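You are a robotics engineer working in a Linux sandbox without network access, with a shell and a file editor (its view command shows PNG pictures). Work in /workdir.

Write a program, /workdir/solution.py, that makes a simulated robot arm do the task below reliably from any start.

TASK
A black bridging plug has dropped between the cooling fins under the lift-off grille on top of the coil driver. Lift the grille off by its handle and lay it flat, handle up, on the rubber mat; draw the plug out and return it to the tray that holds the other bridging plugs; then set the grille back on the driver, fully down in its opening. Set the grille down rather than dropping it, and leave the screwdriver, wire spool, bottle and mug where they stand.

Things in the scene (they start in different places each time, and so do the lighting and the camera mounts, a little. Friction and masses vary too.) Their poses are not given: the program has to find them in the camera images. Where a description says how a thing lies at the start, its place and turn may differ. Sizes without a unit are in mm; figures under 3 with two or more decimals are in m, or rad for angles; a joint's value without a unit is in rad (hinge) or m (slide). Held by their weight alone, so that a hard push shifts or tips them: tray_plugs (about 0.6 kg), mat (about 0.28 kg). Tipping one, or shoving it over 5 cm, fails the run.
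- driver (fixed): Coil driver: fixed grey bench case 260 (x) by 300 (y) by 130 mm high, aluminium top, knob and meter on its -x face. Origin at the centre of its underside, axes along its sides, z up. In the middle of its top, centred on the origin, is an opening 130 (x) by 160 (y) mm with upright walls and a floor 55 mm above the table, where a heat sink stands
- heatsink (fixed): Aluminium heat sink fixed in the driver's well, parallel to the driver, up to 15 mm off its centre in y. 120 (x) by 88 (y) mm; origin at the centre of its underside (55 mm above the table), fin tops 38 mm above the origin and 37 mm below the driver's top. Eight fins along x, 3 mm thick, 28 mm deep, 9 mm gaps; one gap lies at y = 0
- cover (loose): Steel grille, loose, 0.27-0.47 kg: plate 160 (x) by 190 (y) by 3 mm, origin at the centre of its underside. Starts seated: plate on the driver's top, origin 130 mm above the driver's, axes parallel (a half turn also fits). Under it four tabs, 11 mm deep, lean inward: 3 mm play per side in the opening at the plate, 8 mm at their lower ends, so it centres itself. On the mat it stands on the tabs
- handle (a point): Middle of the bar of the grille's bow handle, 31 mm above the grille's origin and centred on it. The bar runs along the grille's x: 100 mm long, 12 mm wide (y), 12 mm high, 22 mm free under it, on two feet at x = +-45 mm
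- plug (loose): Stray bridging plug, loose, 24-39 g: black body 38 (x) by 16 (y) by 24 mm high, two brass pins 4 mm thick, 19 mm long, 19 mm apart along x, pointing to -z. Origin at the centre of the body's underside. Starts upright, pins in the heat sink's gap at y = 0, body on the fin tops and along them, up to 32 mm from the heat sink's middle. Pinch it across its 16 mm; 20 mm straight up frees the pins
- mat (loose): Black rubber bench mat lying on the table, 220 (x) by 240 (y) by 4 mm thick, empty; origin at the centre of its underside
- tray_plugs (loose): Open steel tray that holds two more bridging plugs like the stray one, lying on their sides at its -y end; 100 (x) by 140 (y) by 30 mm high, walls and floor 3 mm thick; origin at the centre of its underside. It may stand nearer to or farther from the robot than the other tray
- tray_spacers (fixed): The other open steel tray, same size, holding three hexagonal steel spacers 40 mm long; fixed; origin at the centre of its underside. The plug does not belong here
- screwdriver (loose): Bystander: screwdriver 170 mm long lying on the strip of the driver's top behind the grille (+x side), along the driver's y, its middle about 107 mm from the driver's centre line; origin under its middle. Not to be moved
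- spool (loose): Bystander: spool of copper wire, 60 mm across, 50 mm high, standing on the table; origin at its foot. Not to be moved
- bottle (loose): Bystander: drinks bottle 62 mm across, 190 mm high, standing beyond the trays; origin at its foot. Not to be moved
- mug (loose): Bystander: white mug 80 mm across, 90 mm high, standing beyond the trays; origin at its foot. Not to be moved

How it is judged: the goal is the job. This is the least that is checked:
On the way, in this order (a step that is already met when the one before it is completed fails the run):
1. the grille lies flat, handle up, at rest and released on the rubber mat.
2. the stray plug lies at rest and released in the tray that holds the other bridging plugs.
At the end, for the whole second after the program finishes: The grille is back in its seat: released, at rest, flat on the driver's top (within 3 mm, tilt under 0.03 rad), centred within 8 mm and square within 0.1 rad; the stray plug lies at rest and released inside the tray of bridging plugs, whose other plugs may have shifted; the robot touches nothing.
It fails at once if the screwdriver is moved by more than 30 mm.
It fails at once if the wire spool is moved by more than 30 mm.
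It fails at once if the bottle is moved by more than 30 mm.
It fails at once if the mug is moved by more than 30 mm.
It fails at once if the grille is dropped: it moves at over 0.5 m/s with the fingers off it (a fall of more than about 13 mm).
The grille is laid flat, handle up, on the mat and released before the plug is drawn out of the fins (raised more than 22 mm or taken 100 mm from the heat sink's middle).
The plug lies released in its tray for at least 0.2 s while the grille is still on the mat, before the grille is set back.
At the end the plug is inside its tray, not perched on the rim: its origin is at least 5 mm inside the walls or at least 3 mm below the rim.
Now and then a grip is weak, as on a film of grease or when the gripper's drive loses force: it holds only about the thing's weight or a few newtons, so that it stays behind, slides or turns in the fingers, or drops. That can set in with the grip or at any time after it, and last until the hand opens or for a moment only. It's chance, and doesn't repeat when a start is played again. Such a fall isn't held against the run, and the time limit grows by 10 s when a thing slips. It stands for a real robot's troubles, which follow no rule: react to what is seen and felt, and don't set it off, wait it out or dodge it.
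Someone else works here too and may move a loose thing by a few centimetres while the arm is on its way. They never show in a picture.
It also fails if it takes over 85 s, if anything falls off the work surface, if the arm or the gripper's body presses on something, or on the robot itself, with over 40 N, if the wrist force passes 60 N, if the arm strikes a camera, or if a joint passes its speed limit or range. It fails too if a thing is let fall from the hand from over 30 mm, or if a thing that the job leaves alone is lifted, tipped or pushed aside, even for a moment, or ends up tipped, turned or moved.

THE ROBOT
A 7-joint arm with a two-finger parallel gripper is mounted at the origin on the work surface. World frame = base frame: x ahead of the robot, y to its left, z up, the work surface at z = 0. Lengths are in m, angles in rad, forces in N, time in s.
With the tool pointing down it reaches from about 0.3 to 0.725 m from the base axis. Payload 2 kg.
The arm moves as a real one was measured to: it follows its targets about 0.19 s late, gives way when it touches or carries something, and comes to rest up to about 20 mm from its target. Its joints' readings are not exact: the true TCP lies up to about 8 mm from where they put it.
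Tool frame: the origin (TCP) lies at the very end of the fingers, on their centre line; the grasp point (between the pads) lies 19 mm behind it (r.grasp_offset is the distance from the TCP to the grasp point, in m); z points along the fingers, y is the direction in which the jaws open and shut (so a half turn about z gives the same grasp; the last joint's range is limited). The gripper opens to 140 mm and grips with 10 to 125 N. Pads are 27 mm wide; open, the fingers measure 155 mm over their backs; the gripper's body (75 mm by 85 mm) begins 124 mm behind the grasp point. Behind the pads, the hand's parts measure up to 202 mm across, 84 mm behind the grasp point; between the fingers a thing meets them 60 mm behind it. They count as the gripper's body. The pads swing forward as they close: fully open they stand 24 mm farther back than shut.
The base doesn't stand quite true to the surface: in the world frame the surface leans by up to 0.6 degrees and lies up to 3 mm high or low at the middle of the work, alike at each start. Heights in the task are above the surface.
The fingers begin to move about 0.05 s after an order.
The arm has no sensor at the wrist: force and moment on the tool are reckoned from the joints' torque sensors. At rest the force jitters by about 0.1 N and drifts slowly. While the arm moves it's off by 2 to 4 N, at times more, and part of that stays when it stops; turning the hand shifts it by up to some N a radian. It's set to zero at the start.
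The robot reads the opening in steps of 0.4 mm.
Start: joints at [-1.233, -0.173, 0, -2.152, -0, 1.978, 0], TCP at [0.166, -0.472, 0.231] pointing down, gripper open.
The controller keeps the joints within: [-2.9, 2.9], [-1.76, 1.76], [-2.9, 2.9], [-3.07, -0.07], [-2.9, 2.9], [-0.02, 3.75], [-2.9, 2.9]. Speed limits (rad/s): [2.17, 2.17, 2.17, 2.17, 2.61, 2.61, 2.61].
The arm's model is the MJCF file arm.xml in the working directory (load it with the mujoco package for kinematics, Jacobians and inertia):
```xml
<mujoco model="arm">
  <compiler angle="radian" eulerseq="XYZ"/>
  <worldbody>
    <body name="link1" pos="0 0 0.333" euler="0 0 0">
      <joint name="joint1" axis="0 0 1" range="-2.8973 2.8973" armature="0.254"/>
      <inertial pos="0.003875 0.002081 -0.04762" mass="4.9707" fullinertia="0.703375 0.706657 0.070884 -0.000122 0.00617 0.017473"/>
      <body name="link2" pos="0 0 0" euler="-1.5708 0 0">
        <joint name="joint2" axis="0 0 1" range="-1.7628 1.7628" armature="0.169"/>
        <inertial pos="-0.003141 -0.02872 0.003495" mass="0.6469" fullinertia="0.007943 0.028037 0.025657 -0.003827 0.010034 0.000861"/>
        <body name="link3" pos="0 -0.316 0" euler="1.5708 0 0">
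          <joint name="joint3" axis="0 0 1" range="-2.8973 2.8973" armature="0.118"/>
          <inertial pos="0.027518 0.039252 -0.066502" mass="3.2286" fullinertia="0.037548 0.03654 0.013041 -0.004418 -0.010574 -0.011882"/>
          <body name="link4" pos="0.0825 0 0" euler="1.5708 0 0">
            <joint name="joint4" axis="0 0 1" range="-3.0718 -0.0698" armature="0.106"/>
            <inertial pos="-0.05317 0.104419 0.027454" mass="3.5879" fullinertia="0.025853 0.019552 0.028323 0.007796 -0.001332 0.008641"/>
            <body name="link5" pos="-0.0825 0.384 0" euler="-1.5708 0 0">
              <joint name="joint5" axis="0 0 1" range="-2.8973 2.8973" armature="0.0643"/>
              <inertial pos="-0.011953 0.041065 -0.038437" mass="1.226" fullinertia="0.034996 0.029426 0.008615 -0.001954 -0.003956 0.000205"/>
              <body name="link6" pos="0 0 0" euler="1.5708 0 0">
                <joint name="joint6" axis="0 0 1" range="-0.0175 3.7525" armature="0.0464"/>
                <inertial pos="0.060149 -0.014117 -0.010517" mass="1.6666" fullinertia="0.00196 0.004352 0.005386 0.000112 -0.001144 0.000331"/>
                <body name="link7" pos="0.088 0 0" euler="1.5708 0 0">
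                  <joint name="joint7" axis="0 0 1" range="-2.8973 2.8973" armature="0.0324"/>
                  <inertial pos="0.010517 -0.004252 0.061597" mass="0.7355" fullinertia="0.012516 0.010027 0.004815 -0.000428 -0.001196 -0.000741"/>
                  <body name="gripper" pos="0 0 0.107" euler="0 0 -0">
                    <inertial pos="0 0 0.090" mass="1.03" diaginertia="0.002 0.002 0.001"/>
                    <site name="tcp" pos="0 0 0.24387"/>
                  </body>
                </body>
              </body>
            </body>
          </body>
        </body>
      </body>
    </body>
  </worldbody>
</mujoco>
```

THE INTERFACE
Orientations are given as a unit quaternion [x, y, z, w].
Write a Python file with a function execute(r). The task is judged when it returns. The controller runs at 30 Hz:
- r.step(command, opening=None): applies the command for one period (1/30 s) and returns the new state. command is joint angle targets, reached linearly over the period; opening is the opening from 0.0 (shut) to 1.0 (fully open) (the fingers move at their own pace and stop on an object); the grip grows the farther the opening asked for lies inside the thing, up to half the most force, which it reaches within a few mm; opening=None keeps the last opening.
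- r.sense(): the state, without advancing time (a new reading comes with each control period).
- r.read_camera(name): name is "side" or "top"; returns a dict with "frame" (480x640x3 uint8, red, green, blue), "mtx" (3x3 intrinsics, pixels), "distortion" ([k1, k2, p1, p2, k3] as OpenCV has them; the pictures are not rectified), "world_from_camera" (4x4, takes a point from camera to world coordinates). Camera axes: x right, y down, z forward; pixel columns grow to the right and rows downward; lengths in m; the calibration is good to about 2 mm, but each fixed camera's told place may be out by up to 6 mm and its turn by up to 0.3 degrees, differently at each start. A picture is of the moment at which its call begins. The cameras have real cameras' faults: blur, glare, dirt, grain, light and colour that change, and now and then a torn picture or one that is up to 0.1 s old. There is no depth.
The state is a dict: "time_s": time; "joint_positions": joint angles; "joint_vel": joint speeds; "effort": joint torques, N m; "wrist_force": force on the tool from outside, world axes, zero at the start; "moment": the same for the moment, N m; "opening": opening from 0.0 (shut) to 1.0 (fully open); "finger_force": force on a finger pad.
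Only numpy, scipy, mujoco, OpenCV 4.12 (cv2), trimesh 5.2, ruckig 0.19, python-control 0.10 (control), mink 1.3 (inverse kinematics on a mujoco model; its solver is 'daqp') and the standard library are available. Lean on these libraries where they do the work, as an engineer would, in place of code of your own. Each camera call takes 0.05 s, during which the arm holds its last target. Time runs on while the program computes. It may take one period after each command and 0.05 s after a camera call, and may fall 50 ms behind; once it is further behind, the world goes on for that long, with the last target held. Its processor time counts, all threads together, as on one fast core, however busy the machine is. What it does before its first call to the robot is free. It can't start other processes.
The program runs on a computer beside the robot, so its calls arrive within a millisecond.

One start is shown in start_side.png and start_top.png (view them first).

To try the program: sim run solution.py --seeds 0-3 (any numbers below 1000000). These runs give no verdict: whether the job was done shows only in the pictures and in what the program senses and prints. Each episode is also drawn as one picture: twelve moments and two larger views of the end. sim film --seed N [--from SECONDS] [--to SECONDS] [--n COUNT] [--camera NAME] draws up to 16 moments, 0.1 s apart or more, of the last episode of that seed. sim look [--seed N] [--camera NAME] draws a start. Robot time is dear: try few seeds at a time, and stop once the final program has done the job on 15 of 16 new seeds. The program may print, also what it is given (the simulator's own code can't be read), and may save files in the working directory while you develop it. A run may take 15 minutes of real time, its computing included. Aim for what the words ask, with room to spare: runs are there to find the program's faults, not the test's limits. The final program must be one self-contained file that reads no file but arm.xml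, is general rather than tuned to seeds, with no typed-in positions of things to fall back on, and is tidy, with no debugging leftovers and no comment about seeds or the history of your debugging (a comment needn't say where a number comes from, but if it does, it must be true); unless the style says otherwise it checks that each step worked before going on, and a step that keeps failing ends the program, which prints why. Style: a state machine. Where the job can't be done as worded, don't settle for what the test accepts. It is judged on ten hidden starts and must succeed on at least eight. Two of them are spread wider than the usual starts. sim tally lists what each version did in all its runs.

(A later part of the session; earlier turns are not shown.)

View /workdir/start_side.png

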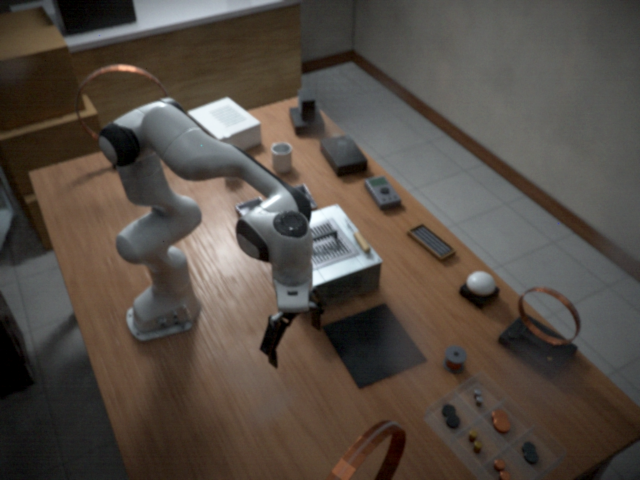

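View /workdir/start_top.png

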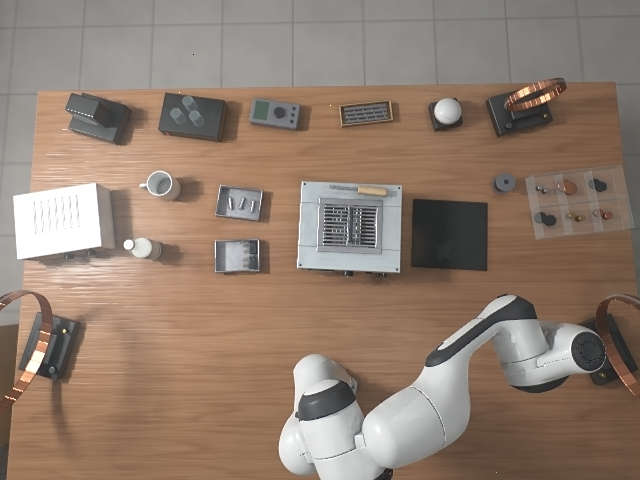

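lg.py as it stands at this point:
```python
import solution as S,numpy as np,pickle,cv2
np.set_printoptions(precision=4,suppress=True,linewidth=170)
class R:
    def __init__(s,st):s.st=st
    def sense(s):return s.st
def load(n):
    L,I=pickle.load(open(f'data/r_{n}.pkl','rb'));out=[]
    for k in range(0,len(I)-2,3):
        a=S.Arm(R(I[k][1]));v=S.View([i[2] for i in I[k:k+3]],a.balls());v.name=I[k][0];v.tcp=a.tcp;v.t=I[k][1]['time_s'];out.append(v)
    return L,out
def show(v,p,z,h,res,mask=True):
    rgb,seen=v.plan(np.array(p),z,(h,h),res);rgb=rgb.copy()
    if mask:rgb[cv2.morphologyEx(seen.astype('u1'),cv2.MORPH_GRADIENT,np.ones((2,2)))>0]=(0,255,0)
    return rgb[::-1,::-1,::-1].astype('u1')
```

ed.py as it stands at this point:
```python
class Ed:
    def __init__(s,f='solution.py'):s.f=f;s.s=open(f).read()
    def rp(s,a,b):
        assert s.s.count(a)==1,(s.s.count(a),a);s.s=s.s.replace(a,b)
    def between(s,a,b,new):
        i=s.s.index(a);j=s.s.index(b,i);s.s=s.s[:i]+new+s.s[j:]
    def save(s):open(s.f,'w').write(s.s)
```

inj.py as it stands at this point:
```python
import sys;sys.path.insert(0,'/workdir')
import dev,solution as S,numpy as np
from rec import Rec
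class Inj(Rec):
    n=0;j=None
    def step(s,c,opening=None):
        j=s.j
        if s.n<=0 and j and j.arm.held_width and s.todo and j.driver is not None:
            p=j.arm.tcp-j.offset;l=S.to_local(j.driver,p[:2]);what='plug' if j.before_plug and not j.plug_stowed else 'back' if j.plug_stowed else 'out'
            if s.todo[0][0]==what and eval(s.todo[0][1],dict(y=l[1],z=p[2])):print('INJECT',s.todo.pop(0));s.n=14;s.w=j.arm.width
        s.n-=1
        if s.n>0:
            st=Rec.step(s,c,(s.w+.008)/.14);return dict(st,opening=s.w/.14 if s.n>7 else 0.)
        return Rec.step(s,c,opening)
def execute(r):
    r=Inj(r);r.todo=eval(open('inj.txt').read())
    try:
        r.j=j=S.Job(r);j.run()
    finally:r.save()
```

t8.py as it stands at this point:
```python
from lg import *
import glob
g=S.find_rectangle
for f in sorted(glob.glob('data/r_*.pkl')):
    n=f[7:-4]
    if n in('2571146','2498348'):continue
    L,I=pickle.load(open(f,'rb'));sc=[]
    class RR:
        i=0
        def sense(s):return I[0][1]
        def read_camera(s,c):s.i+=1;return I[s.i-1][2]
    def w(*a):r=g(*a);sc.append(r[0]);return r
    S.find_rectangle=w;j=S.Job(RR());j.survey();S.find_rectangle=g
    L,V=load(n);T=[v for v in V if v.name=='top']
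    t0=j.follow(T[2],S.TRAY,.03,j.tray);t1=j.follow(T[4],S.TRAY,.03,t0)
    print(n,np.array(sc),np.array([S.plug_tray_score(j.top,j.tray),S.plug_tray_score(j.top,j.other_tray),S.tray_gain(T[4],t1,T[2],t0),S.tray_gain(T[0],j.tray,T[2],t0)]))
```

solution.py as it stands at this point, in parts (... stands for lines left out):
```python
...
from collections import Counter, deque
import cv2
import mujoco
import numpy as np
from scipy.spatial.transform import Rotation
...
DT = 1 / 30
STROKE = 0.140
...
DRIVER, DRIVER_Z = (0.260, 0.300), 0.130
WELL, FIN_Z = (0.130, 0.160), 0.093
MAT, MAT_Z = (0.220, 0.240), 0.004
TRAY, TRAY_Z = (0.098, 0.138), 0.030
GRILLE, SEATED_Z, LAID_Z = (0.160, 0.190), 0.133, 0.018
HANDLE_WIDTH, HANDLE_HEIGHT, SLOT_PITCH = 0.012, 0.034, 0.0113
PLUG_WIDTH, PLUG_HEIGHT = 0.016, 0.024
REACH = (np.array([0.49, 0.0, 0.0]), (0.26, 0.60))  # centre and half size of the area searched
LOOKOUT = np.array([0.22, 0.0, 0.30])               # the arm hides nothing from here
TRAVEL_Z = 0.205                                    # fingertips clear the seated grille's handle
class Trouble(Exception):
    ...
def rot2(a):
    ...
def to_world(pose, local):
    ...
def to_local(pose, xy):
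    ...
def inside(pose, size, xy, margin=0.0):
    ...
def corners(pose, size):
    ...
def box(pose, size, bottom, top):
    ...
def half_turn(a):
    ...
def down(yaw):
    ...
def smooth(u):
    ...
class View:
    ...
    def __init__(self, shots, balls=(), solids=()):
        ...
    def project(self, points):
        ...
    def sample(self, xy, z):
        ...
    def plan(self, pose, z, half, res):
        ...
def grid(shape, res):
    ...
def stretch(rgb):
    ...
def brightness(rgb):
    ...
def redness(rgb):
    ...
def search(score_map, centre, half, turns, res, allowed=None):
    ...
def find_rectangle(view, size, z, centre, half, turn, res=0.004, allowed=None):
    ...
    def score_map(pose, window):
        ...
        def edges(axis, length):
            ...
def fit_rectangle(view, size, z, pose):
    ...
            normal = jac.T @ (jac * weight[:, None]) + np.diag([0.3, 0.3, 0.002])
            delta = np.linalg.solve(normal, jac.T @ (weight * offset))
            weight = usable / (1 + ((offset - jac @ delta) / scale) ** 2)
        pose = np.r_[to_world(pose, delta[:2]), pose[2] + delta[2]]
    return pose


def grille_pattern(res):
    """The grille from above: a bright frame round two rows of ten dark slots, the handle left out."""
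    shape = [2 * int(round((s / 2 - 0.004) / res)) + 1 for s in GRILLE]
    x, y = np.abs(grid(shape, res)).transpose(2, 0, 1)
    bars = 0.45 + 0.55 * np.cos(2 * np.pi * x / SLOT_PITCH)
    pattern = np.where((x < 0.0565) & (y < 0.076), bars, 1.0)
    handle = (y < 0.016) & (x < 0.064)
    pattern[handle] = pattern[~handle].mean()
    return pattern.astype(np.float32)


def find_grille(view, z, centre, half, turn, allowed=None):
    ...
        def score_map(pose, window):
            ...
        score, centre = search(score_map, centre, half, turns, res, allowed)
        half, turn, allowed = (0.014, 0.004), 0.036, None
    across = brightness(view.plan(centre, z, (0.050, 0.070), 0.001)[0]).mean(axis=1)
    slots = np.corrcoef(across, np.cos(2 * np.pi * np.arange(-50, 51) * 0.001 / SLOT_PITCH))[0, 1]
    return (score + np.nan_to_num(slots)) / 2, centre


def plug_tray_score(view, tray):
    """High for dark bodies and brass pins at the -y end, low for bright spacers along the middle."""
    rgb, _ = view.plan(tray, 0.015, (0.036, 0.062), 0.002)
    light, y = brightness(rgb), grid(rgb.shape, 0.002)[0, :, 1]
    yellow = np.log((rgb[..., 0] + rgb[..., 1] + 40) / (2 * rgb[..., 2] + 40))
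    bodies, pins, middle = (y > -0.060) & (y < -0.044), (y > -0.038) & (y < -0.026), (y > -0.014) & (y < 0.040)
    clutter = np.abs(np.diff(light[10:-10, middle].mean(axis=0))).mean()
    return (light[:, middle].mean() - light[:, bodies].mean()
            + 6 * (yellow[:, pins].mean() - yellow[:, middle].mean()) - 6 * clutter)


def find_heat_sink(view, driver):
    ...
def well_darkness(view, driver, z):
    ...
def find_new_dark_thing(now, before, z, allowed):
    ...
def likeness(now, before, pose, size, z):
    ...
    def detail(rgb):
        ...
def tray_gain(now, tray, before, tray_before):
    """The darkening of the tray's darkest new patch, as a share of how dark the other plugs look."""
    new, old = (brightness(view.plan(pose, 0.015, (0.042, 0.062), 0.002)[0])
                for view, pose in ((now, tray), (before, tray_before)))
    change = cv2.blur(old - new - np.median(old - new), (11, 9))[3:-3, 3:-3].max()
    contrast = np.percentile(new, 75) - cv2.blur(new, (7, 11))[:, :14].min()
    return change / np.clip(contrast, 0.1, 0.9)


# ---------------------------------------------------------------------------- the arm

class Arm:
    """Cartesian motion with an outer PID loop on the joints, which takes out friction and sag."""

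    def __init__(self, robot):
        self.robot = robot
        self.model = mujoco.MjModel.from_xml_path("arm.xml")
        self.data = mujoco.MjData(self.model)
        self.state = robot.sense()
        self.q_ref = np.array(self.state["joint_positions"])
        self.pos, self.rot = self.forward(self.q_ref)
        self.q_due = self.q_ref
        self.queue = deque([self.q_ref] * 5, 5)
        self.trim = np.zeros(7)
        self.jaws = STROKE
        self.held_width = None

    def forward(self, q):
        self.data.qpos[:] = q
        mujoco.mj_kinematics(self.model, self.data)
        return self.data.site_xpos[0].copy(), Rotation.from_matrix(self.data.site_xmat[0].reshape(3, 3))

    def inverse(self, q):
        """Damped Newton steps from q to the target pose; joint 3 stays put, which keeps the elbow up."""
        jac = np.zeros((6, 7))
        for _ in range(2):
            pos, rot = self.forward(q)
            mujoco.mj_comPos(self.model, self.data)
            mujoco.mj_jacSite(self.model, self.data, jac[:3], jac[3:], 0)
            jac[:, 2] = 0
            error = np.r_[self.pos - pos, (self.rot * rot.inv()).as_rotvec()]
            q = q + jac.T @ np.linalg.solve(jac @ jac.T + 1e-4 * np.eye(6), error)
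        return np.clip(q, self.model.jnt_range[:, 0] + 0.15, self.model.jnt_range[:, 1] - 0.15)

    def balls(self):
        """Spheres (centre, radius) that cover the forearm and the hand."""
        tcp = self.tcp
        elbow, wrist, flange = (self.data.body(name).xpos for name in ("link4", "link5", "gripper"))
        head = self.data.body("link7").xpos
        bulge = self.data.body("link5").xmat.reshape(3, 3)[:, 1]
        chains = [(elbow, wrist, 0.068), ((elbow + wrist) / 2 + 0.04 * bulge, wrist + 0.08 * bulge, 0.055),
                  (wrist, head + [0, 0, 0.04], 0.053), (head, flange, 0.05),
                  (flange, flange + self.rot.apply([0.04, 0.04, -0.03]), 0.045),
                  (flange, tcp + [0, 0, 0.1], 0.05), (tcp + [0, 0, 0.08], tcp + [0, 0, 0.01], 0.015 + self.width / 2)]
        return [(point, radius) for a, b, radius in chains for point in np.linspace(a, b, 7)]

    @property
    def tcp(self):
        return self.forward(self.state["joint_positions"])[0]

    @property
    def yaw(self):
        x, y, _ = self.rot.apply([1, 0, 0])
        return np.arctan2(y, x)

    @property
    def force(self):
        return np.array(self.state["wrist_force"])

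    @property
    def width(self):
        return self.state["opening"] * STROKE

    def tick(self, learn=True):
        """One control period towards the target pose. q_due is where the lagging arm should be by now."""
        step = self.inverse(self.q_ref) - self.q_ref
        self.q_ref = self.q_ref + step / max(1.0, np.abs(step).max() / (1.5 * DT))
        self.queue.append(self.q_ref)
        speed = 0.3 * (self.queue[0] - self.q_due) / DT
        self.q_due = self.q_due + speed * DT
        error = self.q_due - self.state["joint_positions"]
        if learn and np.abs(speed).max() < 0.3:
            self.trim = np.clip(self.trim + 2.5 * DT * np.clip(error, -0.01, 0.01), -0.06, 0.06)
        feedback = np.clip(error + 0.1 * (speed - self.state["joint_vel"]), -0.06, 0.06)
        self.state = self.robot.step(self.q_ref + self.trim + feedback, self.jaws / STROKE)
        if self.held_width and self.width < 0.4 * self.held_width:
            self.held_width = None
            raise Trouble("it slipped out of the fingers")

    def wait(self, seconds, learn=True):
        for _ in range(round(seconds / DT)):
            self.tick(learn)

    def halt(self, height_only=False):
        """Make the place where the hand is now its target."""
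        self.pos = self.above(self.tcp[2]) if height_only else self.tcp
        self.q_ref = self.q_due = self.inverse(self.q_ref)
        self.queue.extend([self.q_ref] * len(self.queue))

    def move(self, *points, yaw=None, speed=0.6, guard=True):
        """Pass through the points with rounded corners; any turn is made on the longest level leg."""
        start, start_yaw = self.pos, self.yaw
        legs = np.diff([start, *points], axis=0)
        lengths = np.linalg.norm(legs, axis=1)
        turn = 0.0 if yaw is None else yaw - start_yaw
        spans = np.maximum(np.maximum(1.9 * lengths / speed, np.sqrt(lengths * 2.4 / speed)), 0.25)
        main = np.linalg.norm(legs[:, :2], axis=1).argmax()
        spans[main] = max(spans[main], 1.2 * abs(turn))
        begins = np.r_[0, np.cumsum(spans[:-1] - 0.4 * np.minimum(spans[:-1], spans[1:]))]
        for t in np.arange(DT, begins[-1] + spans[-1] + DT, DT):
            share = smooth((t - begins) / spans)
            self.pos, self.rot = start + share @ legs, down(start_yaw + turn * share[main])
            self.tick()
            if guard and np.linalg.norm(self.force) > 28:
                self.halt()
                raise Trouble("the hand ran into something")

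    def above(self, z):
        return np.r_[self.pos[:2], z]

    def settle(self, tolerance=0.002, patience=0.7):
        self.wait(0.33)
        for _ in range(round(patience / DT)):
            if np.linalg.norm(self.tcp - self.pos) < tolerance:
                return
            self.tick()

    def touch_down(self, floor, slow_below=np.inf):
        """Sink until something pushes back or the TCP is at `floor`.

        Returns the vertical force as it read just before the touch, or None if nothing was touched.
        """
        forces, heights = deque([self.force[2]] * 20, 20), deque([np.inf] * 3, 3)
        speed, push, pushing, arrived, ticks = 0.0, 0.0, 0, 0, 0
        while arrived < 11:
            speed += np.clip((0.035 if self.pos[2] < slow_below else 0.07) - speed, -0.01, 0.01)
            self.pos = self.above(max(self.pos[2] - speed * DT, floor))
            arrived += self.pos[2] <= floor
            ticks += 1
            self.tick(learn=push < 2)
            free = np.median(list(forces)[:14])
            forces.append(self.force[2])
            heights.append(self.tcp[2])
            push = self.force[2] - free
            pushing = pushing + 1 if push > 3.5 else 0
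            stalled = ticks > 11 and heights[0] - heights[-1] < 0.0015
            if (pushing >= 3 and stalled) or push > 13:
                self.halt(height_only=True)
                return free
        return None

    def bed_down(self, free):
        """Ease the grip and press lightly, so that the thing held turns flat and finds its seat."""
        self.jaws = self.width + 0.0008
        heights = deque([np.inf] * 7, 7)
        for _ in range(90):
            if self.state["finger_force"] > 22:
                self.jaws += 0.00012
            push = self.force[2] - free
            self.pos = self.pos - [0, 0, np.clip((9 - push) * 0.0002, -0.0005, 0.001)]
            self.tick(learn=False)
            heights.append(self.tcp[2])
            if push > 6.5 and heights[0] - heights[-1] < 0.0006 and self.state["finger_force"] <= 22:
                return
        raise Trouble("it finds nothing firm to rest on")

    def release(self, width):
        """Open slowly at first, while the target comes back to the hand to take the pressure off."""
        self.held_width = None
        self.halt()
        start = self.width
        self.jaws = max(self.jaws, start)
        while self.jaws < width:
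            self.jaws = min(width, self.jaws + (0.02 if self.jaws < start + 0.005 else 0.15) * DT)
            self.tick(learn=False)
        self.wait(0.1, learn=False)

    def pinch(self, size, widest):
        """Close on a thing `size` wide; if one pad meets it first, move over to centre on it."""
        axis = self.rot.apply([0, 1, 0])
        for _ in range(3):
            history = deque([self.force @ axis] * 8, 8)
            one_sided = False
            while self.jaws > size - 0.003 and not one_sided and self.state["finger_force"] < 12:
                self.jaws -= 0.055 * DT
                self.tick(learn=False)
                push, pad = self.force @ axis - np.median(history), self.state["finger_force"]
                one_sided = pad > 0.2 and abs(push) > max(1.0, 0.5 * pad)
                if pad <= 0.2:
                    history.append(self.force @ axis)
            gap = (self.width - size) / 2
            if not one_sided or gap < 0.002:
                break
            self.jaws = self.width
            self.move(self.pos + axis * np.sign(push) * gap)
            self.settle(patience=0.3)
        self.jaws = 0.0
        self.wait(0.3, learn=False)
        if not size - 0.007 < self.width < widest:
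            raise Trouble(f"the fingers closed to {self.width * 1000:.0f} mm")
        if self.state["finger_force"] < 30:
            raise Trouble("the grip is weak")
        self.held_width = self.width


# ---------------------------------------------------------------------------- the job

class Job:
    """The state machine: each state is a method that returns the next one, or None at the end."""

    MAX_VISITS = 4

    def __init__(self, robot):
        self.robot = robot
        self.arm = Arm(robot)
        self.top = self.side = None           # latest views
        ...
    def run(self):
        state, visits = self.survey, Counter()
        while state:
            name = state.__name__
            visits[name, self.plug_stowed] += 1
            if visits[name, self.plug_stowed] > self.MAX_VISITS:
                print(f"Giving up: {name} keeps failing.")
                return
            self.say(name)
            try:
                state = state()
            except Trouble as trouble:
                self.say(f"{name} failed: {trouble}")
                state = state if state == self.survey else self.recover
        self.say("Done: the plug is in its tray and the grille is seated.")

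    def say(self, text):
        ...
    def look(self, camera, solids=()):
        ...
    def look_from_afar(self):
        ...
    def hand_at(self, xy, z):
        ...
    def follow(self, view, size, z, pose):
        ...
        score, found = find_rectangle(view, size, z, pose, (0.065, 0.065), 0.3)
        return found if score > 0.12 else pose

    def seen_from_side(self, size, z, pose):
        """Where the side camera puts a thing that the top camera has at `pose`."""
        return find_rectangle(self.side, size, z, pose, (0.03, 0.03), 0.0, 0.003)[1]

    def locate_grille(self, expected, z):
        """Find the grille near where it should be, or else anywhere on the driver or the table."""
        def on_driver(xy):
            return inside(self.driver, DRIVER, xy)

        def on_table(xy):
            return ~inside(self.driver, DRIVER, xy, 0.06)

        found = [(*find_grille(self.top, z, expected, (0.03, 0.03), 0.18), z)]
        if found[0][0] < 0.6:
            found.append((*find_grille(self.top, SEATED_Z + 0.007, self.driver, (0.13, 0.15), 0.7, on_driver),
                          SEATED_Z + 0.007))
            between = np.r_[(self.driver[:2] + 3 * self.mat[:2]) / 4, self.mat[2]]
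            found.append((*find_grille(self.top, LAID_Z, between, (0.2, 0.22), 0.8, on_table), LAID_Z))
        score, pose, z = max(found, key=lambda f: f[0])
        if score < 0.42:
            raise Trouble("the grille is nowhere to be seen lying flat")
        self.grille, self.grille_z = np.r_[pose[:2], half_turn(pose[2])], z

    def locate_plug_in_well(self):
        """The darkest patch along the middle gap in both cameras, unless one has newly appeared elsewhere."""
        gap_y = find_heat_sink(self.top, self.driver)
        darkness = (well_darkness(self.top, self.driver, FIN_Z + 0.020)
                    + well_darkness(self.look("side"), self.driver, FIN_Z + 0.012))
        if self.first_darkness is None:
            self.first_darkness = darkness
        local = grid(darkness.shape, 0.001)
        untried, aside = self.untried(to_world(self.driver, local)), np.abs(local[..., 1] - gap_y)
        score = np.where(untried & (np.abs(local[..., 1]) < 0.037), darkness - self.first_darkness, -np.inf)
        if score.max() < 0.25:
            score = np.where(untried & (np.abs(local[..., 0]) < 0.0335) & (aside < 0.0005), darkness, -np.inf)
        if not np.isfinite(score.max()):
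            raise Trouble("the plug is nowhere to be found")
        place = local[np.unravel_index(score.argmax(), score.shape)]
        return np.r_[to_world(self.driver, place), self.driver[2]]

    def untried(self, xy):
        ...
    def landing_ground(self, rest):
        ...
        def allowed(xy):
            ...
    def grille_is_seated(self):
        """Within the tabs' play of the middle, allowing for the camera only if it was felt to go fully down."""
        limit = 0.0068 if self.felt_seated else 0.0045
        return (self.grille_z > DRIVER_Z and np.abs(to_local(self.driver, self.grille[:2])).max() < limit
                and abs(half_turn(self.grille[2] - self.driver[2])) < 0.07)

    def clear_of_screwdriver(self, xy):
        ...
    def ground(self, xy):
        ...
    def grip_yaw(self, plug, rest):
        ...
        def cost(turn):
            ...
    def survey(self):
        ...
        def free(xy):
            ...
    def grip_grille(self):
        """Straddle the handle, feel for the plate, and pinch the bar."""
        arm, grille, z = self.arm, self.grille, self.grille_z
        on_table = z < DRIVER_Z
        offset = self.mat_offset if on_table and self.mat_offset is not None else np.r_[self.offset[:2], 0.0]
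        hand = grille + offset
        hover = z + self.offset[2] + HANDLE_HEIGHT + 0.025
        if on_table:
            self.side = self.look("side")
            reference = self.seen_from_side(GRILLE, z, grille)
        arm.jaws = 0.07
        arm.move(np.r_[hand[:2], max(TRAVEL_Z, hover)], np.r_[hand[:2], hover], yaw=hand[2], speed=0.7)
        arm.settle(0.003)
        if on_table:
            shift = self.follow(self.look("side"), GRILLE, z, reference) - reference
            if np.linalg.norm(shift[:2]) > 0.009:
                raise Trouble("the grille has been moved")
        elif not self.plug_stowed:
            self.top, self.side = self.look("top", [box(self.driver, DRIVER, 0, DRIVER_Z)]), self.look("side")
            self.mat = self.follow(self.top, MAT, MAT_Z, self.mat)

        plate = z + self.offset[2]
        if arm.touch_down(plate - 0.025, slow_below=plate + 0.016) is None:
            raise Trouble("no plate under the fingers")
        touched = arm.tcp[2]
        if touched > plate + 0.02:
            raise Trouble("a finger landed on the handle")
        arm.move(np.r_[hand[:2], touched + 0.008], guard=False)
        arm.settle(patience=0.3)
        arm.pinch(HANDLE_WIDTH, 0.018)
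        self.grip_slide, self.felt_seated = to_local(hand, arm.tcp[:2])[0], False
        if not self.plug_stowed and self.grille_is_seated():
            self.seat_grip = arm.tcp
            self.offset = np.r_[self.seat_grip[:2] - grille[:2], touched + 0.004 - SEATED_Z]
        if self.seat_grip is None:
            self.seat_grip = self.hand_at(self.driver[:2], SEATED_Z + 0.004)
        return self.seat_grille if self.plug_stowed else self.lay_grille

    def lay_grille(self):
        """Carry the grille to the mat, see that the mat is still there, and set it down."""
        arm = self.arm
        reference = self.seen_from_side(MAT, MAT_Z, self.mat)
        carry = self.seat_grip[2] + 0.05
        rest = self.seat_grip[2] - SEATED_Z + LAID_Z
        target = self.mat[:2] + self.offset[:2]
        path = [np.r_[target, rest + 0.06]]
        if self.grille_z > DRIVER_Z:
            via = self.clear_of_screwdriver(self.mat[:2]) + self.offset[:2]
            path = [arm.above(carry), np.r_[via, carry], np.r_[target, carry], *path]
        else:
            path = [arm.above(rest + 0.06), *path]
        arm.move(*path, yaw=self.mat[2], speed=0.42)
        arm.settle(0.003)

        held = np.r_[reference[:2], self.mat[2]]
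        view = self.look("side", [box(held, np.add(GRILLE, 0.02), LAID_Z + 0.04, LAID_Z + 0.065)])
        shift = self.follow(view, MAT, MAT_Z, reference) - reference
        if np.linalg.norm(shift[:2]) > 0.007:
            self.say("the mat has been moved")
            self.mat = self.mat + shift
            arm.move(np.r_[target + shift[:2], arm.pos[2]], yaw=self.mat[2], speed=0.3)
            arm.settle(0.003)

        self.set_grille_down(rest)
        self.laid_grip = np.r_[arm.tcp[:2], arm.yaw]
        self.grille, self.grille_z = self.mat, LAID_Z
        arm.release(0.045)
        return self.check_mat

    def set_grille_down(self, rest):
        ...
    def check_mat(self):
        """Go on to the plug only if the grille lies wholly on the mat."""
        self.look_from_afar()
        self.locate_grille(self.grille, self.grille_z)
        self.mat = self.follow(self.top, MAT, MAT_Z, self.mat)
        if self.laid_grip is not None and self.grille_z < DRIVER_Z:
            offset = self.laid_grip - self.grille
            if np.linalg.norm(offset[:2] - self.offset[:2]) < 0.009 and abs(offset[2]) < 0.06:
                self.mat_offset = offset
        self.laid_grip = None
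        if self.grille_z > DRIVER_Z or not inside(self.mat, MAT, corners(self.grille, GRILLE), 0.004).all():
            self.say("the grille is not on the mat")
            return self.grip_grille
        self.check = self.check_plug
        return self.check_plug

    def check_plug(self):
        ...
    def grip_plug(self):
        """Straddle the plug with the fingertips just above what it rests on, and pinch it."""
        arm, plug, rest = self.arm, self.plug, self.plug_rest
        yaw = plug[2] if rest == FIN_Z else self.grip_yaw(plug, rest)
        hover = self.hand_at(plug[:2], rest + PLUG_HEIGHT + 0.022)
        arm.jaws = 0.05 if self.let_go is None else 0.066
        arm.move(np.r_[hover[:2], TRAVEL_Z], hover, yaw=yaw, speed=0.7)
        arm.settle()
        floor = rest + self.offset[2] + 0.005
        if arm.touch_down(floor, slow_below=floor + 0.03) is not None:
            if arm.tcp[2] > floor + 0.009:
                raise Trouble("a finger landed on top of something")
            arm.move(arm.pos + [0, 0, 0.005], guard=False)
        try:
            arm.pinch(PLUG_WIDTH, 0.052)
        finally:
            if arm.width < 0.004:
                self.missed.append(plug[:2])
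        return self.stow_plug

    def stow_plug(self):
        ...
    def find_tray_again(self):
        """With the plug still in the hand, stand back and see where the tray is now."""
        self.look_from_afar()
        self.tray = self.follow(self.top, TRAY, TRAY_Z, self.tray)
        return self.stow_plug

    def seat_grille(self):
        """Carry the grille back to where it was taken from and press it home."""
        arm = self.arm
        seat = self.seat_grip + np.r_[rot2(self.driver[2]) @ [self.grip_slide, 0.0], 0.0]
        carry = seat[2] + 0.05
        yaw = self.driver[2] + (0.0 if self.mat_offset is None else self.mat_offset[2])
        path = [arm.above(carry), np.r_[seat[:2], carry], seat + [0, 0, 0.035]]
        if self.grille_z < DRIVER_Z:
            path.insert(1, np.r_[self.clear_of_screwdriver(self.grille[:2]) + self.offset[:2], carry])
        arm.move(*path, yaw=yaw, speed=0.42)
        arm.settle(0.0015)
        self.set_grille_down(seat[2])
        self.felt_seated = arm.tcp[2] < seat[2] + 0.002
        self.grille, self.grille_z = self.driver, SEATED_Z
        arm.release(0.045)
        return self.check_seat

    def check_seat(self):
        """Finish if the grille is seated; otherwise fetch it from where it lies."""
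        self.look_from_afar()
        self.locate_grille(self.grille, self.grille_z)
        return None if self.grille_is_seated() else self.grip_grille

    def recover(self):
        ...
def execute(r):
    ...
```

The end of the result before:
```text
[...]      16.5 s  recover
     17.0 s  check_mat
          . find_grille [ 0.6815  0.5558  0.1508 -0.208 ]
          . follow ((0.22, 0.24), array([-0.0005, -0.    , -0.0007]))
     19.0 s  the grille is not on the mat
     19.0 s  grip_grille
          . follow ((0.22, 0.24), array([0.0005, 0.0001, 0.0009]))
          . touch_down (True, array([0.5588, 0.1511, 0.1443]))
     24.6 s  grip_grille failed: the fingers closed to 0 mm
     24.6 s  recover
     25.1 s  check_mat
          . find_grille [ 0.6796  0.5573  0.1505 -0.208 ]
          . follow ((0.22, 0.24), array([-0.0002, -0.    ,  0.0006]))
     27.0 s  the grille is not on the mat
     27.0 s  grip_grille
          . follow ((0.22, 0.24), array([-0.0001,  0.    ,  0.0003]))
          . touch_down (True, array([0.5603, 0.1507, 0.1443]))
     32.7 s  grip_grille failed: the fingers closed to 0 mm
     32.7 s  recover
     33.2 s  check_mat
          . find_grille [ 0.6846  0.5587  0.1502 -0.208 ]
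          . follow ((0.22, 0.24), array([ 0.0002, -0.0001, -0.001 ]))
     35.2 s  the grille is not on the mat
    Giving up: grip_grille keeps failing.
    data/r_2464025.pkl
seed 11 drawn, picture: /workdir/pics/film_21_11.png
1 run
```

```bash
cd /workdir; cat > t12.py <<'E'
from lg import *
L,V=load(2745199);T=[v for v in V if v.name=='top'];Sd=[v for v in V if v.name=='side']
c=(.63,.2,0);r1=np.hstack([show(T[2],c,.03,.25,.001,0),show(T[3],c,.03,.25,.001,0),show(Sd[-1],c,.1,.25,.001,0)])
L,V=load(2464025);T=[v for v in V if v.name=='top'];Sd=[v for v in V if v.name=='side']
c=(.564,.146,-.18);r2=np.hstack([show(T[2],c,.14,.2,.0008,0),show(T[-1],c,.14,.2,.0008,0),show(Sd[-1],c,.14,.2,.0008,0)])
cv2.imwrite('a.png',np.vstack([r1,r2]))
E
python t12.py; sim film --seed 13 --from 22.4 --to 23.5 --n 12 --camera side
```

View /workdir/a.png

```text
picture: /workdir/pics/part_0_13.png
```

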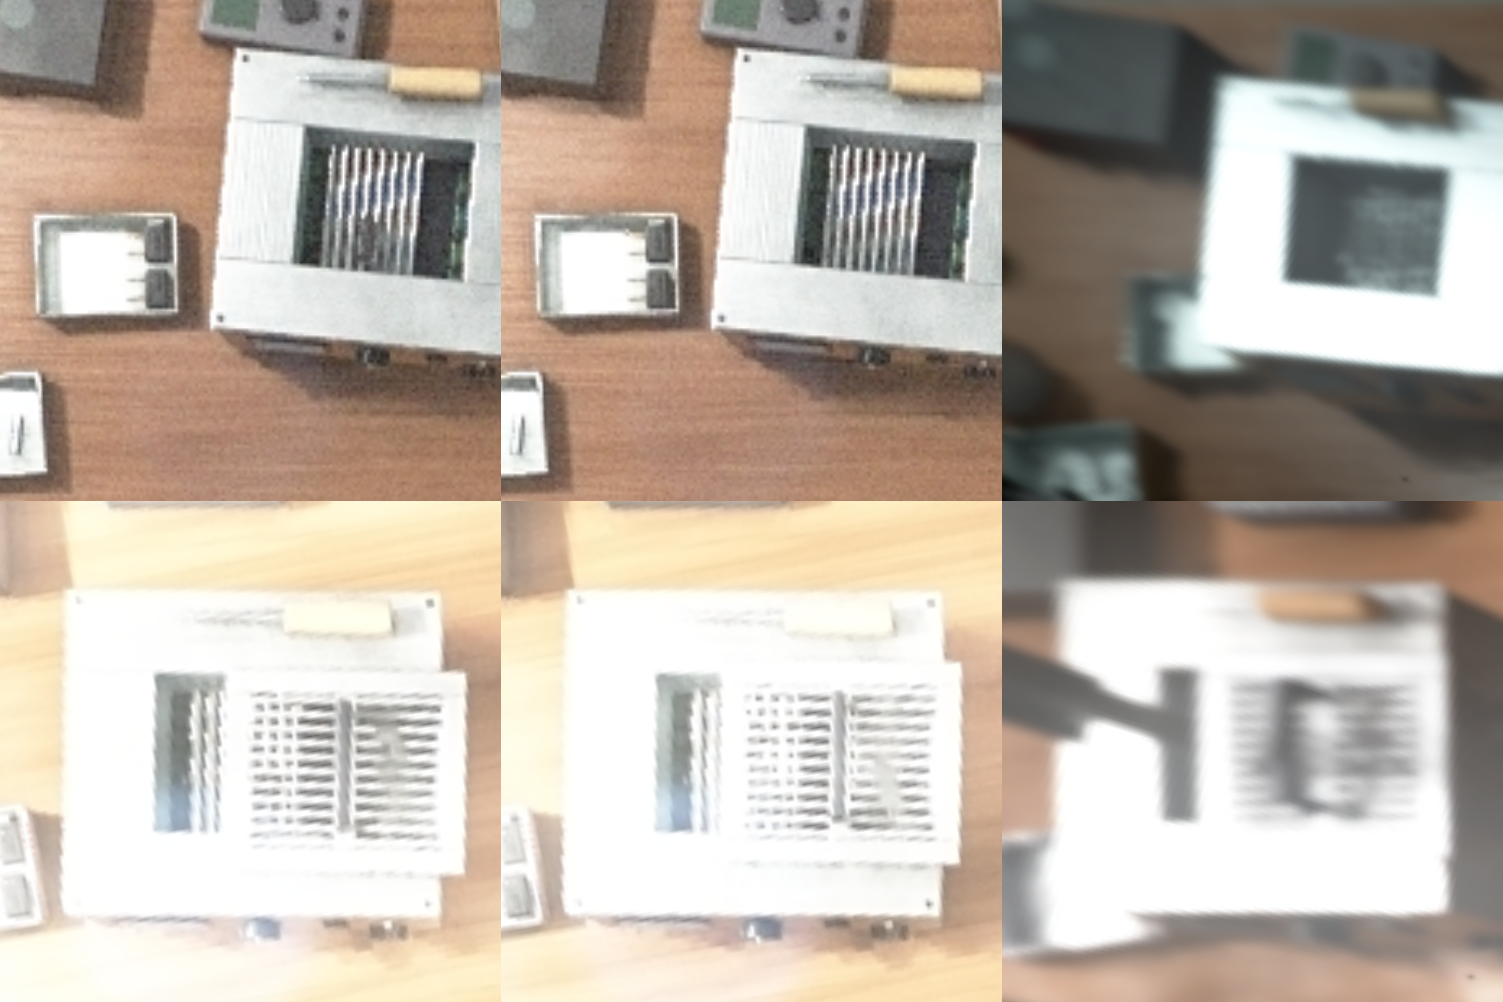

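```bash
cd /workdir; cp data/r_2464025.pkl data/k_drop1.pkl; python - <<'E'
from ed import Ed
e=Ed()
e.between("def grille_pattern","def plug_tray_score",'''def slot_pattern(res):
    """The ripple along x made by the grille's two rows of ten slots, on a patch the size of its plate."""
    shape = [2 * int(round((s / 2 - 0.004) / res)) + 1 for s in GRILLE]
    x, y = np.abs(grid(shape, res)).transpose(2, 0, 1)
    slotted = (x < 5 * SLOT_PITCH) & (y > 0.010) & (y < 0.076)
    return (np.cos(2 * np.pi * x / SLOT_PITCH) * slotted).astype(np.float32)


def ripple(rgb, res):
    """Detail along x at the scale of the slots, levelled so that what lies under them hardly matters."""
    light = cv2.GaussianBlur(brightness(rgb), (0, 0), 0.002 / res, sigmaY=0.0008 / res)
    detail = light - cv2.GaussianBlur(light, (1, 0), 0, sigmaY=0.004 / res)
    energy = cv2.GaussianBlur(detail * detail, (0, 0), 0.002 / res, sigmaY=0.012 / res)
    return detail / np.sqrt(energy + np.float32(0.04 ** 2))


def find_grille(view, z, centre, half, turn, allowed=None):
    """Find the grille's plate lying about level at height z: correlation, pose."""
    for res, step in ((0.002, 0.05), (0.001, 0.012)):
        pattern = slot_pattern(res)

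        def score_map(pose, window):
            rgb, _ = view.plan(pose, z, window + (np.array(pattern.shape) - 1) / 2 * res, res)
            return cv2.matchTemplate(ripple(rgb, res), pattern, cv2.TM_CCOEFF_NORMED)

        turns = np.arange(-round(turn / step), round(turn / step) + 1) * step
        score, centre = search(score_map, centre, half, turns, res, allowed)
        half, turn, allowed = (0.014, 0.004), 0.036, None
    return score, centre


''')
e.save()
E
cp data/k_drop1.pkl data/r_d1.pkl
cat > t13.py <<'E'
from lg import *
import glob,time
for f in sorted(glob.glob('data/r_*.pkl')):
    n=f[7:-4]
    if n in('2571146','2498348'):continue
    L,V=load(n);T=[v for v in V if v.name=='top'];d=S.find_rectangle(V[0],S.DRIVER,.13,*S.REACH,.7,.006)[1];m=S.find_rectangle(T[1],S.MAT,.004,*S.REACH,.7,.006,lambda xy:~S.inside(d,S.DRIVER,xy,.03))[1]
    o=[]
    for v in (T[0],T[2],T[-1]):
        t=time.process_time();s,p=S.find_grille(v,.133,d,(.13,.15),.5);t=time.process_time()-t;o+=[s,*S.to_local(d,p[:2])*1e3]
    s,p=S.find_grille(T[2],.018,m,(.03,.03),.18);e=S.fit_rectangle(T[2],S.GRILLE,.018,p)
    print(n,np.round(o,2),round(float(s),2),((p-e)*1e3).round(1),round(t,2))
E
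python t13.py
```

```text
2386047 [  0.86   0.     0.     0.2  -41.64 152.33   0.85  -0.     3.  ] 0.88 [-0.3 -1.5 -1.2] 0.08
2464025 [  0.84   0.     0.     0.84 -15.01 -74.87   0.82  -7.   -70.  ] 0.14 [ 10.2  13.8 -45.8] 0.08
2468876 [   0.82    1.      1.      0.25 -116.    -69.      0.82    3.      1.  ] 0.86 [ 0.2 -0.3 -2.3] 0.08
2504285 [  0.8   -0.     1.     0.22 -51.48 142.58   0.82   1.     3.  ] 0.84 [-0.1 -0.5 -0.8] 0.08
2580170 [   0.82    1.     -1.      0.24 -138.     69.      0.81    2.      4.  ] 0.86 [-0.3 -1.2  2.6] 0.08
2639228 [   0.75    0.      0.      0.31  138.87 -153.12    0.72    2.      2.  ] 0.87 [-0.4  0.1  1.6] 0.08
2706648 [   0.79   -0.     -1.      0.23  123.84 -106.32    0.77    1.      1.87] 0.84 [-0.7 -0.5  1.2] 0.08
2745199 [   0.76    1.      0.      0.21  -82.01   73.      0.25  137.85 -151.77] 0.84 [-0.4  0.5 -0.2] 0.08
2763268 [  0.84   0.     0.     0.26  92.02 -94.     0.83   1.     3.  ] 0.86 [-0.5 -0.1  4.5] 0.08
d1 [  0.84   0.     0.     0.84 -15.01 -74.87   0.82  -7.   -70.  ] 0.14 [ 10.2  13.8 -45.8] 0.08
```

```bash
cd /workdir; rm data/r_d1.pkl; python - <<'E'
from ed import Ed
e=Ed()
e.between("    def locate_grille","    def locate_plug_in_well",'''    def locate_grille(self):
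        """Find the grille on the driver, or on the table about the mat."""
        def off_driver(xy):
            return ~inside(self.driver, DRIVER, xy, 0.06)

        between = np.r_[(self.driver[:2] + 3 * self.mat[:2]) / 4, self.mat[2]]
        score, self.grille, self.grille_z = max(
            (*find_grille(self.top, SEATED_Z, self.driver, (0.13, 0.15), 0.6), SEATED_Z),
            (*find_grille(self.top, LAID_Z, between, (0.18, 0.2), 0.7, off_driver), LAID_Z), key=lambda f: f[0])
        if score < 0.4:
            raise Trouble("the grille is nowhere to be seen lying flat")
        if self.grille_z == SEATED_Z and not self.grille_is_seated():
            self.grille_z = SEATED_Z + 0.007  # it stands on some of its tabs
            self.grille = find_grille(self.top, self.grille_z, self.grille, (0.004, 0.004), 0.0)[1]

''')
e.s=e.s.replace("self.locate_grille(self.grille, self.grille_z)","self.locate_grille()")
e.rp("return (self.grille_z > DRIVER_Z and np.abs","return (self.grille_z == SEATED_Z and np.abs")
e.rp("        self.grille, self.grille_z = self.mat, LAID_Z\n","")
e.rp("< seat[2] + 0.002\n        self.grille, self.grille_z = self.driver, SEATED_Z\n","< seat[2] + 0.002\n")
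e.rp("    def pinch(self",'''    def lift(self, height):
        """Raise what is held and make sure that it has come along in a firm grip."""
        self.move(self.pos + [0, 0, height], speed=0.25)
        self.wait(0.25)
        if self.state["finger_force"] < 30:
            raise Trouble("the grip has gone weak")

    def pinch(self''')
e.rp("        return self.seat_grille if","        arm.lift(0.05)\n        return self.seat_grille if")
e.rp("        return self.stow_plug\n\n    def stow_plug","        arm.lift(0.032)\n        return self.stow_plug\n\n    def stow_plug")
e.between("        path = [np.r_[target, rest + 0.06]]","        arm.move(*path, yaw=self.mat[2]",'''        path = [np.r_[target, rest + 0.06]]
        if self.grille_z > DRIVER_Z:
            via = self.clear_of_screwdriver(self.mat[:2]) + self.offset[:2]
            path = [np.r_[via, carry], np.r_[target, carry], *path]
''')
e.between("        path = [arm.above(carry), np.r_[seat","        arm.move(*path, yaw=yaw",'''        path = [np.r_[seat[:2], carry], seat + [0, 0, 0.035]]
        if self.grille_z < DRIVER_Z:
            via = self.clear_of_screwdriver(self.grille[:2]) + self.offset[:2]
            path = [arm.above(carry), np.r_[via, carry], *path]
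''')
e.rp("MAX_VISITS = 4","MAX_VISITS = 5")
e.between("        state, visits = self.survey","    def say",'''        state, visits, reason = self.survey, Counter(), "its result is never as it should be"
        while state:
            name = state.__name__
            visits[name, self.plug_stowed] += 1
            if visits[name, self.plug_stowed] > self.MAX_VISITS:
                self.say(f"Giving up at {name} after {self.MAX_VISITS} tries: {reason}.")
                return
            self.say(name)
            try:
                state = state()
            except Trouble as trouble:
                reason = str(trouble)
                self.say(f"{name} failed: {reason}")
                state = state if state == self.survey else self.recover
        self.say("Done: the plug is in its tray and the grille is seated.")

''')
e.save()
E
echo "[('out','y<-.02'),('plug','y>.025')]" > inj.txt; sim run inj.py --seeds 15 | grep -v follow;  echo "[('plug','z>.12'),('back','y>-.09')]" > inj.txt; sim run inj.py --seeds 10 | grep -v follow; echo "[('out','y<-.26'),('plug','y>.17')]" > inj.txt; sim run inj.py --seeds 4 | grep -v follow
```

```text
seed 15: ran (64.57 s, 1.65 s of it while the program computed)
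  peaks (forces smoothed over 0.04 s; joint_speed as a share of its limit): {'wrist_N': 11.29, 'joint_speed': 0.76}
  printed:
      0.0 s  survey
      0.0 s  grip_grille
          . touch_down (True, array([0.565 , 0.0191, 0.1345]))
          . pinch (array([0.5649, 0.011 , 0.143 ]), 0.009825)
      9.2 s  lay_grille
    INJECT ('out', 'y<-.02')
      9.9 s  lay_grille failed: it slipped out of the fingers
      9.9 s  recover
     10.4 s  check_mat
          . find_grille [ 0.8115  0.5608 -0.056  -0.1189]
          . find_grille [ 0.214   0.4233 -0.2386 -0.0924]
          . find_grille [ 0.7913  0.5598 -0.0558 -0.1189]
     12.2 s  the grille is not on the mat
     12.2 s  grip_grille
          . touch_down (True, array([ 0.5591, -0.0647,  0.1453]))
          . pinch (array([ 0.5618, -0.0593,  0.1533]), 0.009825)
     19.9 s  lay_grille
          . touch_down (True, array([ 0.5571, -0.2954,  0.0309]))
          . bed_down (array([ 0.5574, -0.2958,  0.0286]), 17)
     24.8 s  check_mat
          . find_grille [ 0.2537  0.4381 -0.0278 -0.1809]
          . find_grille [ 0.8488  0.5558 -0.2873 -0.1048]
     27.2 s  check_plug
          . locate_plug_in_well [-0.01  -0.011]
     27.2 s  grip_plug
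          . touch_down (False, array([0.553 , 0.0019, 0.1034]))
          . pinch (array([0.5535, 0.0019, 0.1037]), 0.012969)
     32.8 s  stow_plug
    INJECT ('plug', 'y>.025')
     33.9 s  stow_plug failed: it slipped out of the fingers
     33.9 s  recover
     34.4 s  check_plug
          . tray_gain 0.0
          . find_new_dark_thing [0.0028 0.7366 0.1193 1.5687]
          . find_new_dark_thing [ 0.0566  0.5411  0.09   -0.2867]
          . locate_plug_in_well [ 0.033 -0.011]
     36.3 s  grip_plug
          . touch_down (False, array([ 0.5951, -0.006 ,  0.1033]))
     41.0 s  grip_plug failed: the fingers closed to 0 mm
     41.0 s  recover
     41.5 s  check_plug
          . tray_gain 0.01
          . find_new_dark_thing [0.0022 0.7146 0.0443 1.5589]
          . find_new_dark_thing [ 0.0567  0.5417  0.0899 -0.2767]
          . locate_plug_in_well [-0.033 -0.011]
     43.6 s  grip_plug
          . touch_down (False, array([0.5304, 0.0063, 0.1033]))
     48.2 s  grip_plug failed: the fingers closed to 0 mm
     48.2 s  recover
     48.7 s  check_plug
          . tray_gain 0.01
          . find_new_dark_thing [ 0.0027  0.7368  0.1308 -1.5525]
          . find_new_dark_thing [ 0.0552  0.5409  0.0899 -0.2908]
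          . locate_plug_in_well [-0.013 -0.011]
     50.6 s  grip_plug
          . touch_down (False, array([0.5499, 0.0026, 0.1034]))
     56.0 s  grip_plug failed: the fingers closed to 0 mm
     56.0 s  recover
     56.5 s  check_plug
          . tray_gain 0.0
          . find_new_dark_thing [ 0.0029  0.7097  0.0441 -0.9702]
          . find_new_dark_thing [ 0.059   0.5415  0.0898 -0.3001]
          . locate_plug_in_well [ 0.012 -0.011]
     58.5 s  grip_plug
          . touch_down (False, array([ 0.5748, -0.0024,  0.1034]))
     63.3 s  grip_plug failed: the fingers closed to 0 mm
     63.3 s  Giving up at recover after 5 tries: the fingers closed to 0 mm.
    data/r_2468876.pkl
seed 15 drawn, picture: /workdir/pics/film_22_15.png
1 run
seed 10: ran (68.48 s, 2.82 s of it while the program computed)
  peaks (forces smoothed over 0.04 s; joint_speed as a share of its limit): {'wrist_N': 12.91, 'joint_speed': 0.76}
  printed:
      0.0 s  survey
      0.0 s  grip_grille
          . touch_down (True, array([0.6111, 0.0447, 0.1351]))
          . pinch (array([0.6117, 0.0395, 0.1433]), 0.009825)
      9.3 s  lay_grille
          . touch_down (True, array([ 0.4148, -0.2567,  0.0258]))
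          . bed_down (array([ 0.4148, -0.2567,  0.0256]), 17)
     14.5 s  check_mat
          . find_grille [ 0.2627  0.6889 -0.0603 -0.1296]
          . find_grille [ 0.8533  0.415  -0.2469  0.0465]
     16.6 s  check_plug
          . locate_plug_in_well [ 0.022 -0.011]
     16.6 s  grip_plug
          . touch_down (False, array([0.6317, 0.0256, 0.1043]))
     21.4 s  grip_plug failed: the grip is weak
     21.4 s  recover
     22.4 s  check_plug
          . tray_gain 0.02
          . find_new_dark_thing [0.0023 0.5415 0.2054 0.0723]
          . find_new_dark_thing [ 0.0083  0.5803 -0.0275 -0.8134]
          . locate_plug_in_well [ 0.022 -0.011]
     24.5 s  grip_plug
          . touch_down (False, array([0.6312, 0.0249, 0.1041]))
          . pinch (array([0.6319, 0.0251, 0.1044]), 0.012969)
    INJECT ('plug', 'z>.12')
     30.8 s  grip_plug failed: it slipped out of the fingers
     30.8 s  recover
     31.3 s  check_plug
          . tray_gain 0.02
          . find_new_dark_thing [ 0.0022  0.7371 -0.0945  1.4741]
          . find_new_dark_thing [0.0413 0.6577 0.0151 1.3112]
          . locate_plug_in_well [ 0.045 -0.02 ]
     33.4 s  grip_plug
          . touch_down (False, array([0.6527, 0.0134, 0.1041]))
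          . pinch (array([0.6536, 0.0181, 0.1046]), 0.012969)
     40.4 s  stow_plug
          . likeness 0.99
          . touch_down (True, array([0.5389, 0.3309, 0.0325]))
     46.7 s  check_plug
          . tray_gain 1.12
          . find_new_dark_thing [0.0046 0.585  0.571  1.2505]
          . find_new_dark_thing [0.0053 0.5136 0.1788 1.3234]
     49.1 s  check_seat
          . find_grille [ 0.2661  0.6891 -0.0593 -0.1296]
          . find_grille [ 0.8528  0.415  -0.2469  0.0458]
     49.1 s  grip_grille
          . touch_down (True, array([ 0.4146, -0.2567,  0.0176]))
          . pinch (array([ 0.4176, -0.2569,  0.0246]), 0.009825)
     56.5 s  seat_grille
    INJECT ('back', 'y>-.09')
     58.5 s  seat_grille failed: it slipped out of the fingers
     58.5 s  recover
     59.0 s  check_seat
          . find_grille [ 0.291   0.6425 -0.0596 -0.0916]
          . find_grille [ 0.238   0.645  -0.1898  0.0458]
     60.9 s  check_seat failed: the grille is nowhere to be seen lying flat
     60.9 s  recover
     61.8 s  check_seat
          . find_grille [ 0.2858  0.6425 -0.0596 -0.0916]
          . find_grille [ 0.2048  0.6173 -0.191  -0.0402]
     62.6 s  check_seat failed: the grille is nowhere to be seen lying flat
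     62.6 s  recover
     63.6 s  check_seat
          . find_grille [ 0.2849  0.6426 -0.0586 -0.0916]
          . find_grille [ 0.2202  0.5759 -0.3734  0.0218]
     64.4 s  check_seat failed: the grille is nowhere to be seen lying flat
     64.4 s  recover
     65.4 s  check_seat
          . find_grille [ 0.2921  0.6425 -0.0596 -0.0916]
          . find_grille [ 0.2213  0.6455 -0.3619 -0.0402]
     66.2 s  check_seat failed: the grille is nowhere to be seen lying flat
     66.2 s  recover
     67.2 s  Giving up at check_seat after 5 tries: the grille is nowhere to be seen lying flat.
    data/r_2763268.pkl
seed 10 drawn, picture: /workdir/pics/film_23_10.png
1 run
seed 4: ran (66.17 s, 1.62 s of it while the program computed)
  peaks (forces smoothed over 0.04 s; joint_speed as a share of its limit): {'wrist_N': 11.81, 'joint_speed': 0.76}
  printed:
      0.0 s  survey
      0.0 s  grip_grille
          . touch_down (True, array([ 0.6035, -0.0481,  0.135 ]))
          . pinch (array([ 0.6025, -0.0546,  0.1431]), 0.009825)
      9.7 s  lay_grille
    INJECT ('out', 'y<-.26')
     11.2 s  lay_grille failed: it slipped out of the fingers
     11.2 s  recover
     11.7 s  check_mat
          . find_grille [ 0.2619  0.7001  0.0427 -0.1836]
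          . find_grille [ 0.8535  0.5317 -0.3008 -0.1127]
     14.1 s  the grille is not on the mat
     14.1 s  grip_grille
          . touch_down (True, array([ 0.5309, -0.3075,  0.0191]))
          . pinch (array([ 0.5339, -0.3089,  0.0259]), 0.009825)
     21.6 s  lay_grille
          . touch_down (True, array([ 0.5504, -0.4208,  0.027 ]))
          . bed_down (array([ 0.5504, -0.4208,  0.0267]), 19)
     25.4 s  check_mat
          . find_grille [ 0.2631  0.7001  0.0427 -0.1836]
          . find_grille [ 0.8256  0.5497 -0.4105  0.1006]
     28.0 s  check_plug
          . locate_plug_in_well [-0.02  -0.004]
     28.0 s  grip_plug
          . touch_down (False, array([ 0.5817, -0.055 ,  0.1038]))
          . pinch (array([ 0.5822, -0.0552,  0.1041]), 0.012969)
     33.7 s  stow_plug
    INJECT ('plug', 'y>.17')
     35.3 s  stow_plug failed: it slipped out of the fingers
     35.3 s  recover
     35.8 s  check_plug
          . tray_gain 0.07
          . find_new_dark_thing [ 0.0244  0.6017  0.3221 -0.2525]
          . find_new_dark_thing [ 0.0634  0.5277 -0.0182  1.338 ]
          . locate_plug_in_well [ 0.033 -0.004]
     37.9 s  grip_plug
          . touch_down (False, array([ 0.6339, -0.0651,  0.1044]))
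     42.7 s  grip_plug failed: the fingers closed to 0 mm
     42.7 s  recover
     43.2 s  check_plug
          . tray_gain 0.02
          . find_new_dark_thing [ 0.0048  0.7174 -0.2092 -1.1682]
          . find_new_dark_thing [ 0.0496  0.5412 -0.0125  0.6706]
          . locate_plug_in_well [ 0.012 -0.004]
     45.4 s  grip_plug
          . touch_down (False, array([ 0.6135, -0.0601,  0.1037]))
     50.2 s  grip_plug failed: the fingers closed to 0 mm
     50.2 s  recover
     50.7 s  check_plug
          . tray_gain 0.04
          . find_new_dark_thing [ 0.0188  0.5658 -0.1904 -0.1222]
          . find_new_dark_thing [ 0.0852  0.5306 -0.017   1.4156]
          . locate_plug_in_well [-0.009 -0.004]
     52.8 s  grip_plug
          . touch_down (False, array([ 0.5929, -0.057 ,  0.1037]))
     57.5 s  grip_plug failed: the fingers closed to 0 mm
     57.5 s  recover
     58.0 s  check_plug
          . tray_gain 0.03
          . find_new_dark_thing [ 0.0179  0.5681 -0.191  -0.1592]
          . find_new_dark_thing [ 0.0848  0.53   -0.0206  1.403 ]
          . locate_plug_in_well [-0.033 -0.004]
     60.1 s  grip_plug
          . touch_down (False, array([ 0.5693, -0.0526,  0.1038]))
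     64.9 s  grip_plug failed: the fingers closed to 0 mm
     64.9 s  Giving up at recover after 5 tries: the fingers closed to 0 mm.
    data/r_2411471.pkl
seed 4 drawn, picture: /workdir/pics/film_24_4.png
1 run
```

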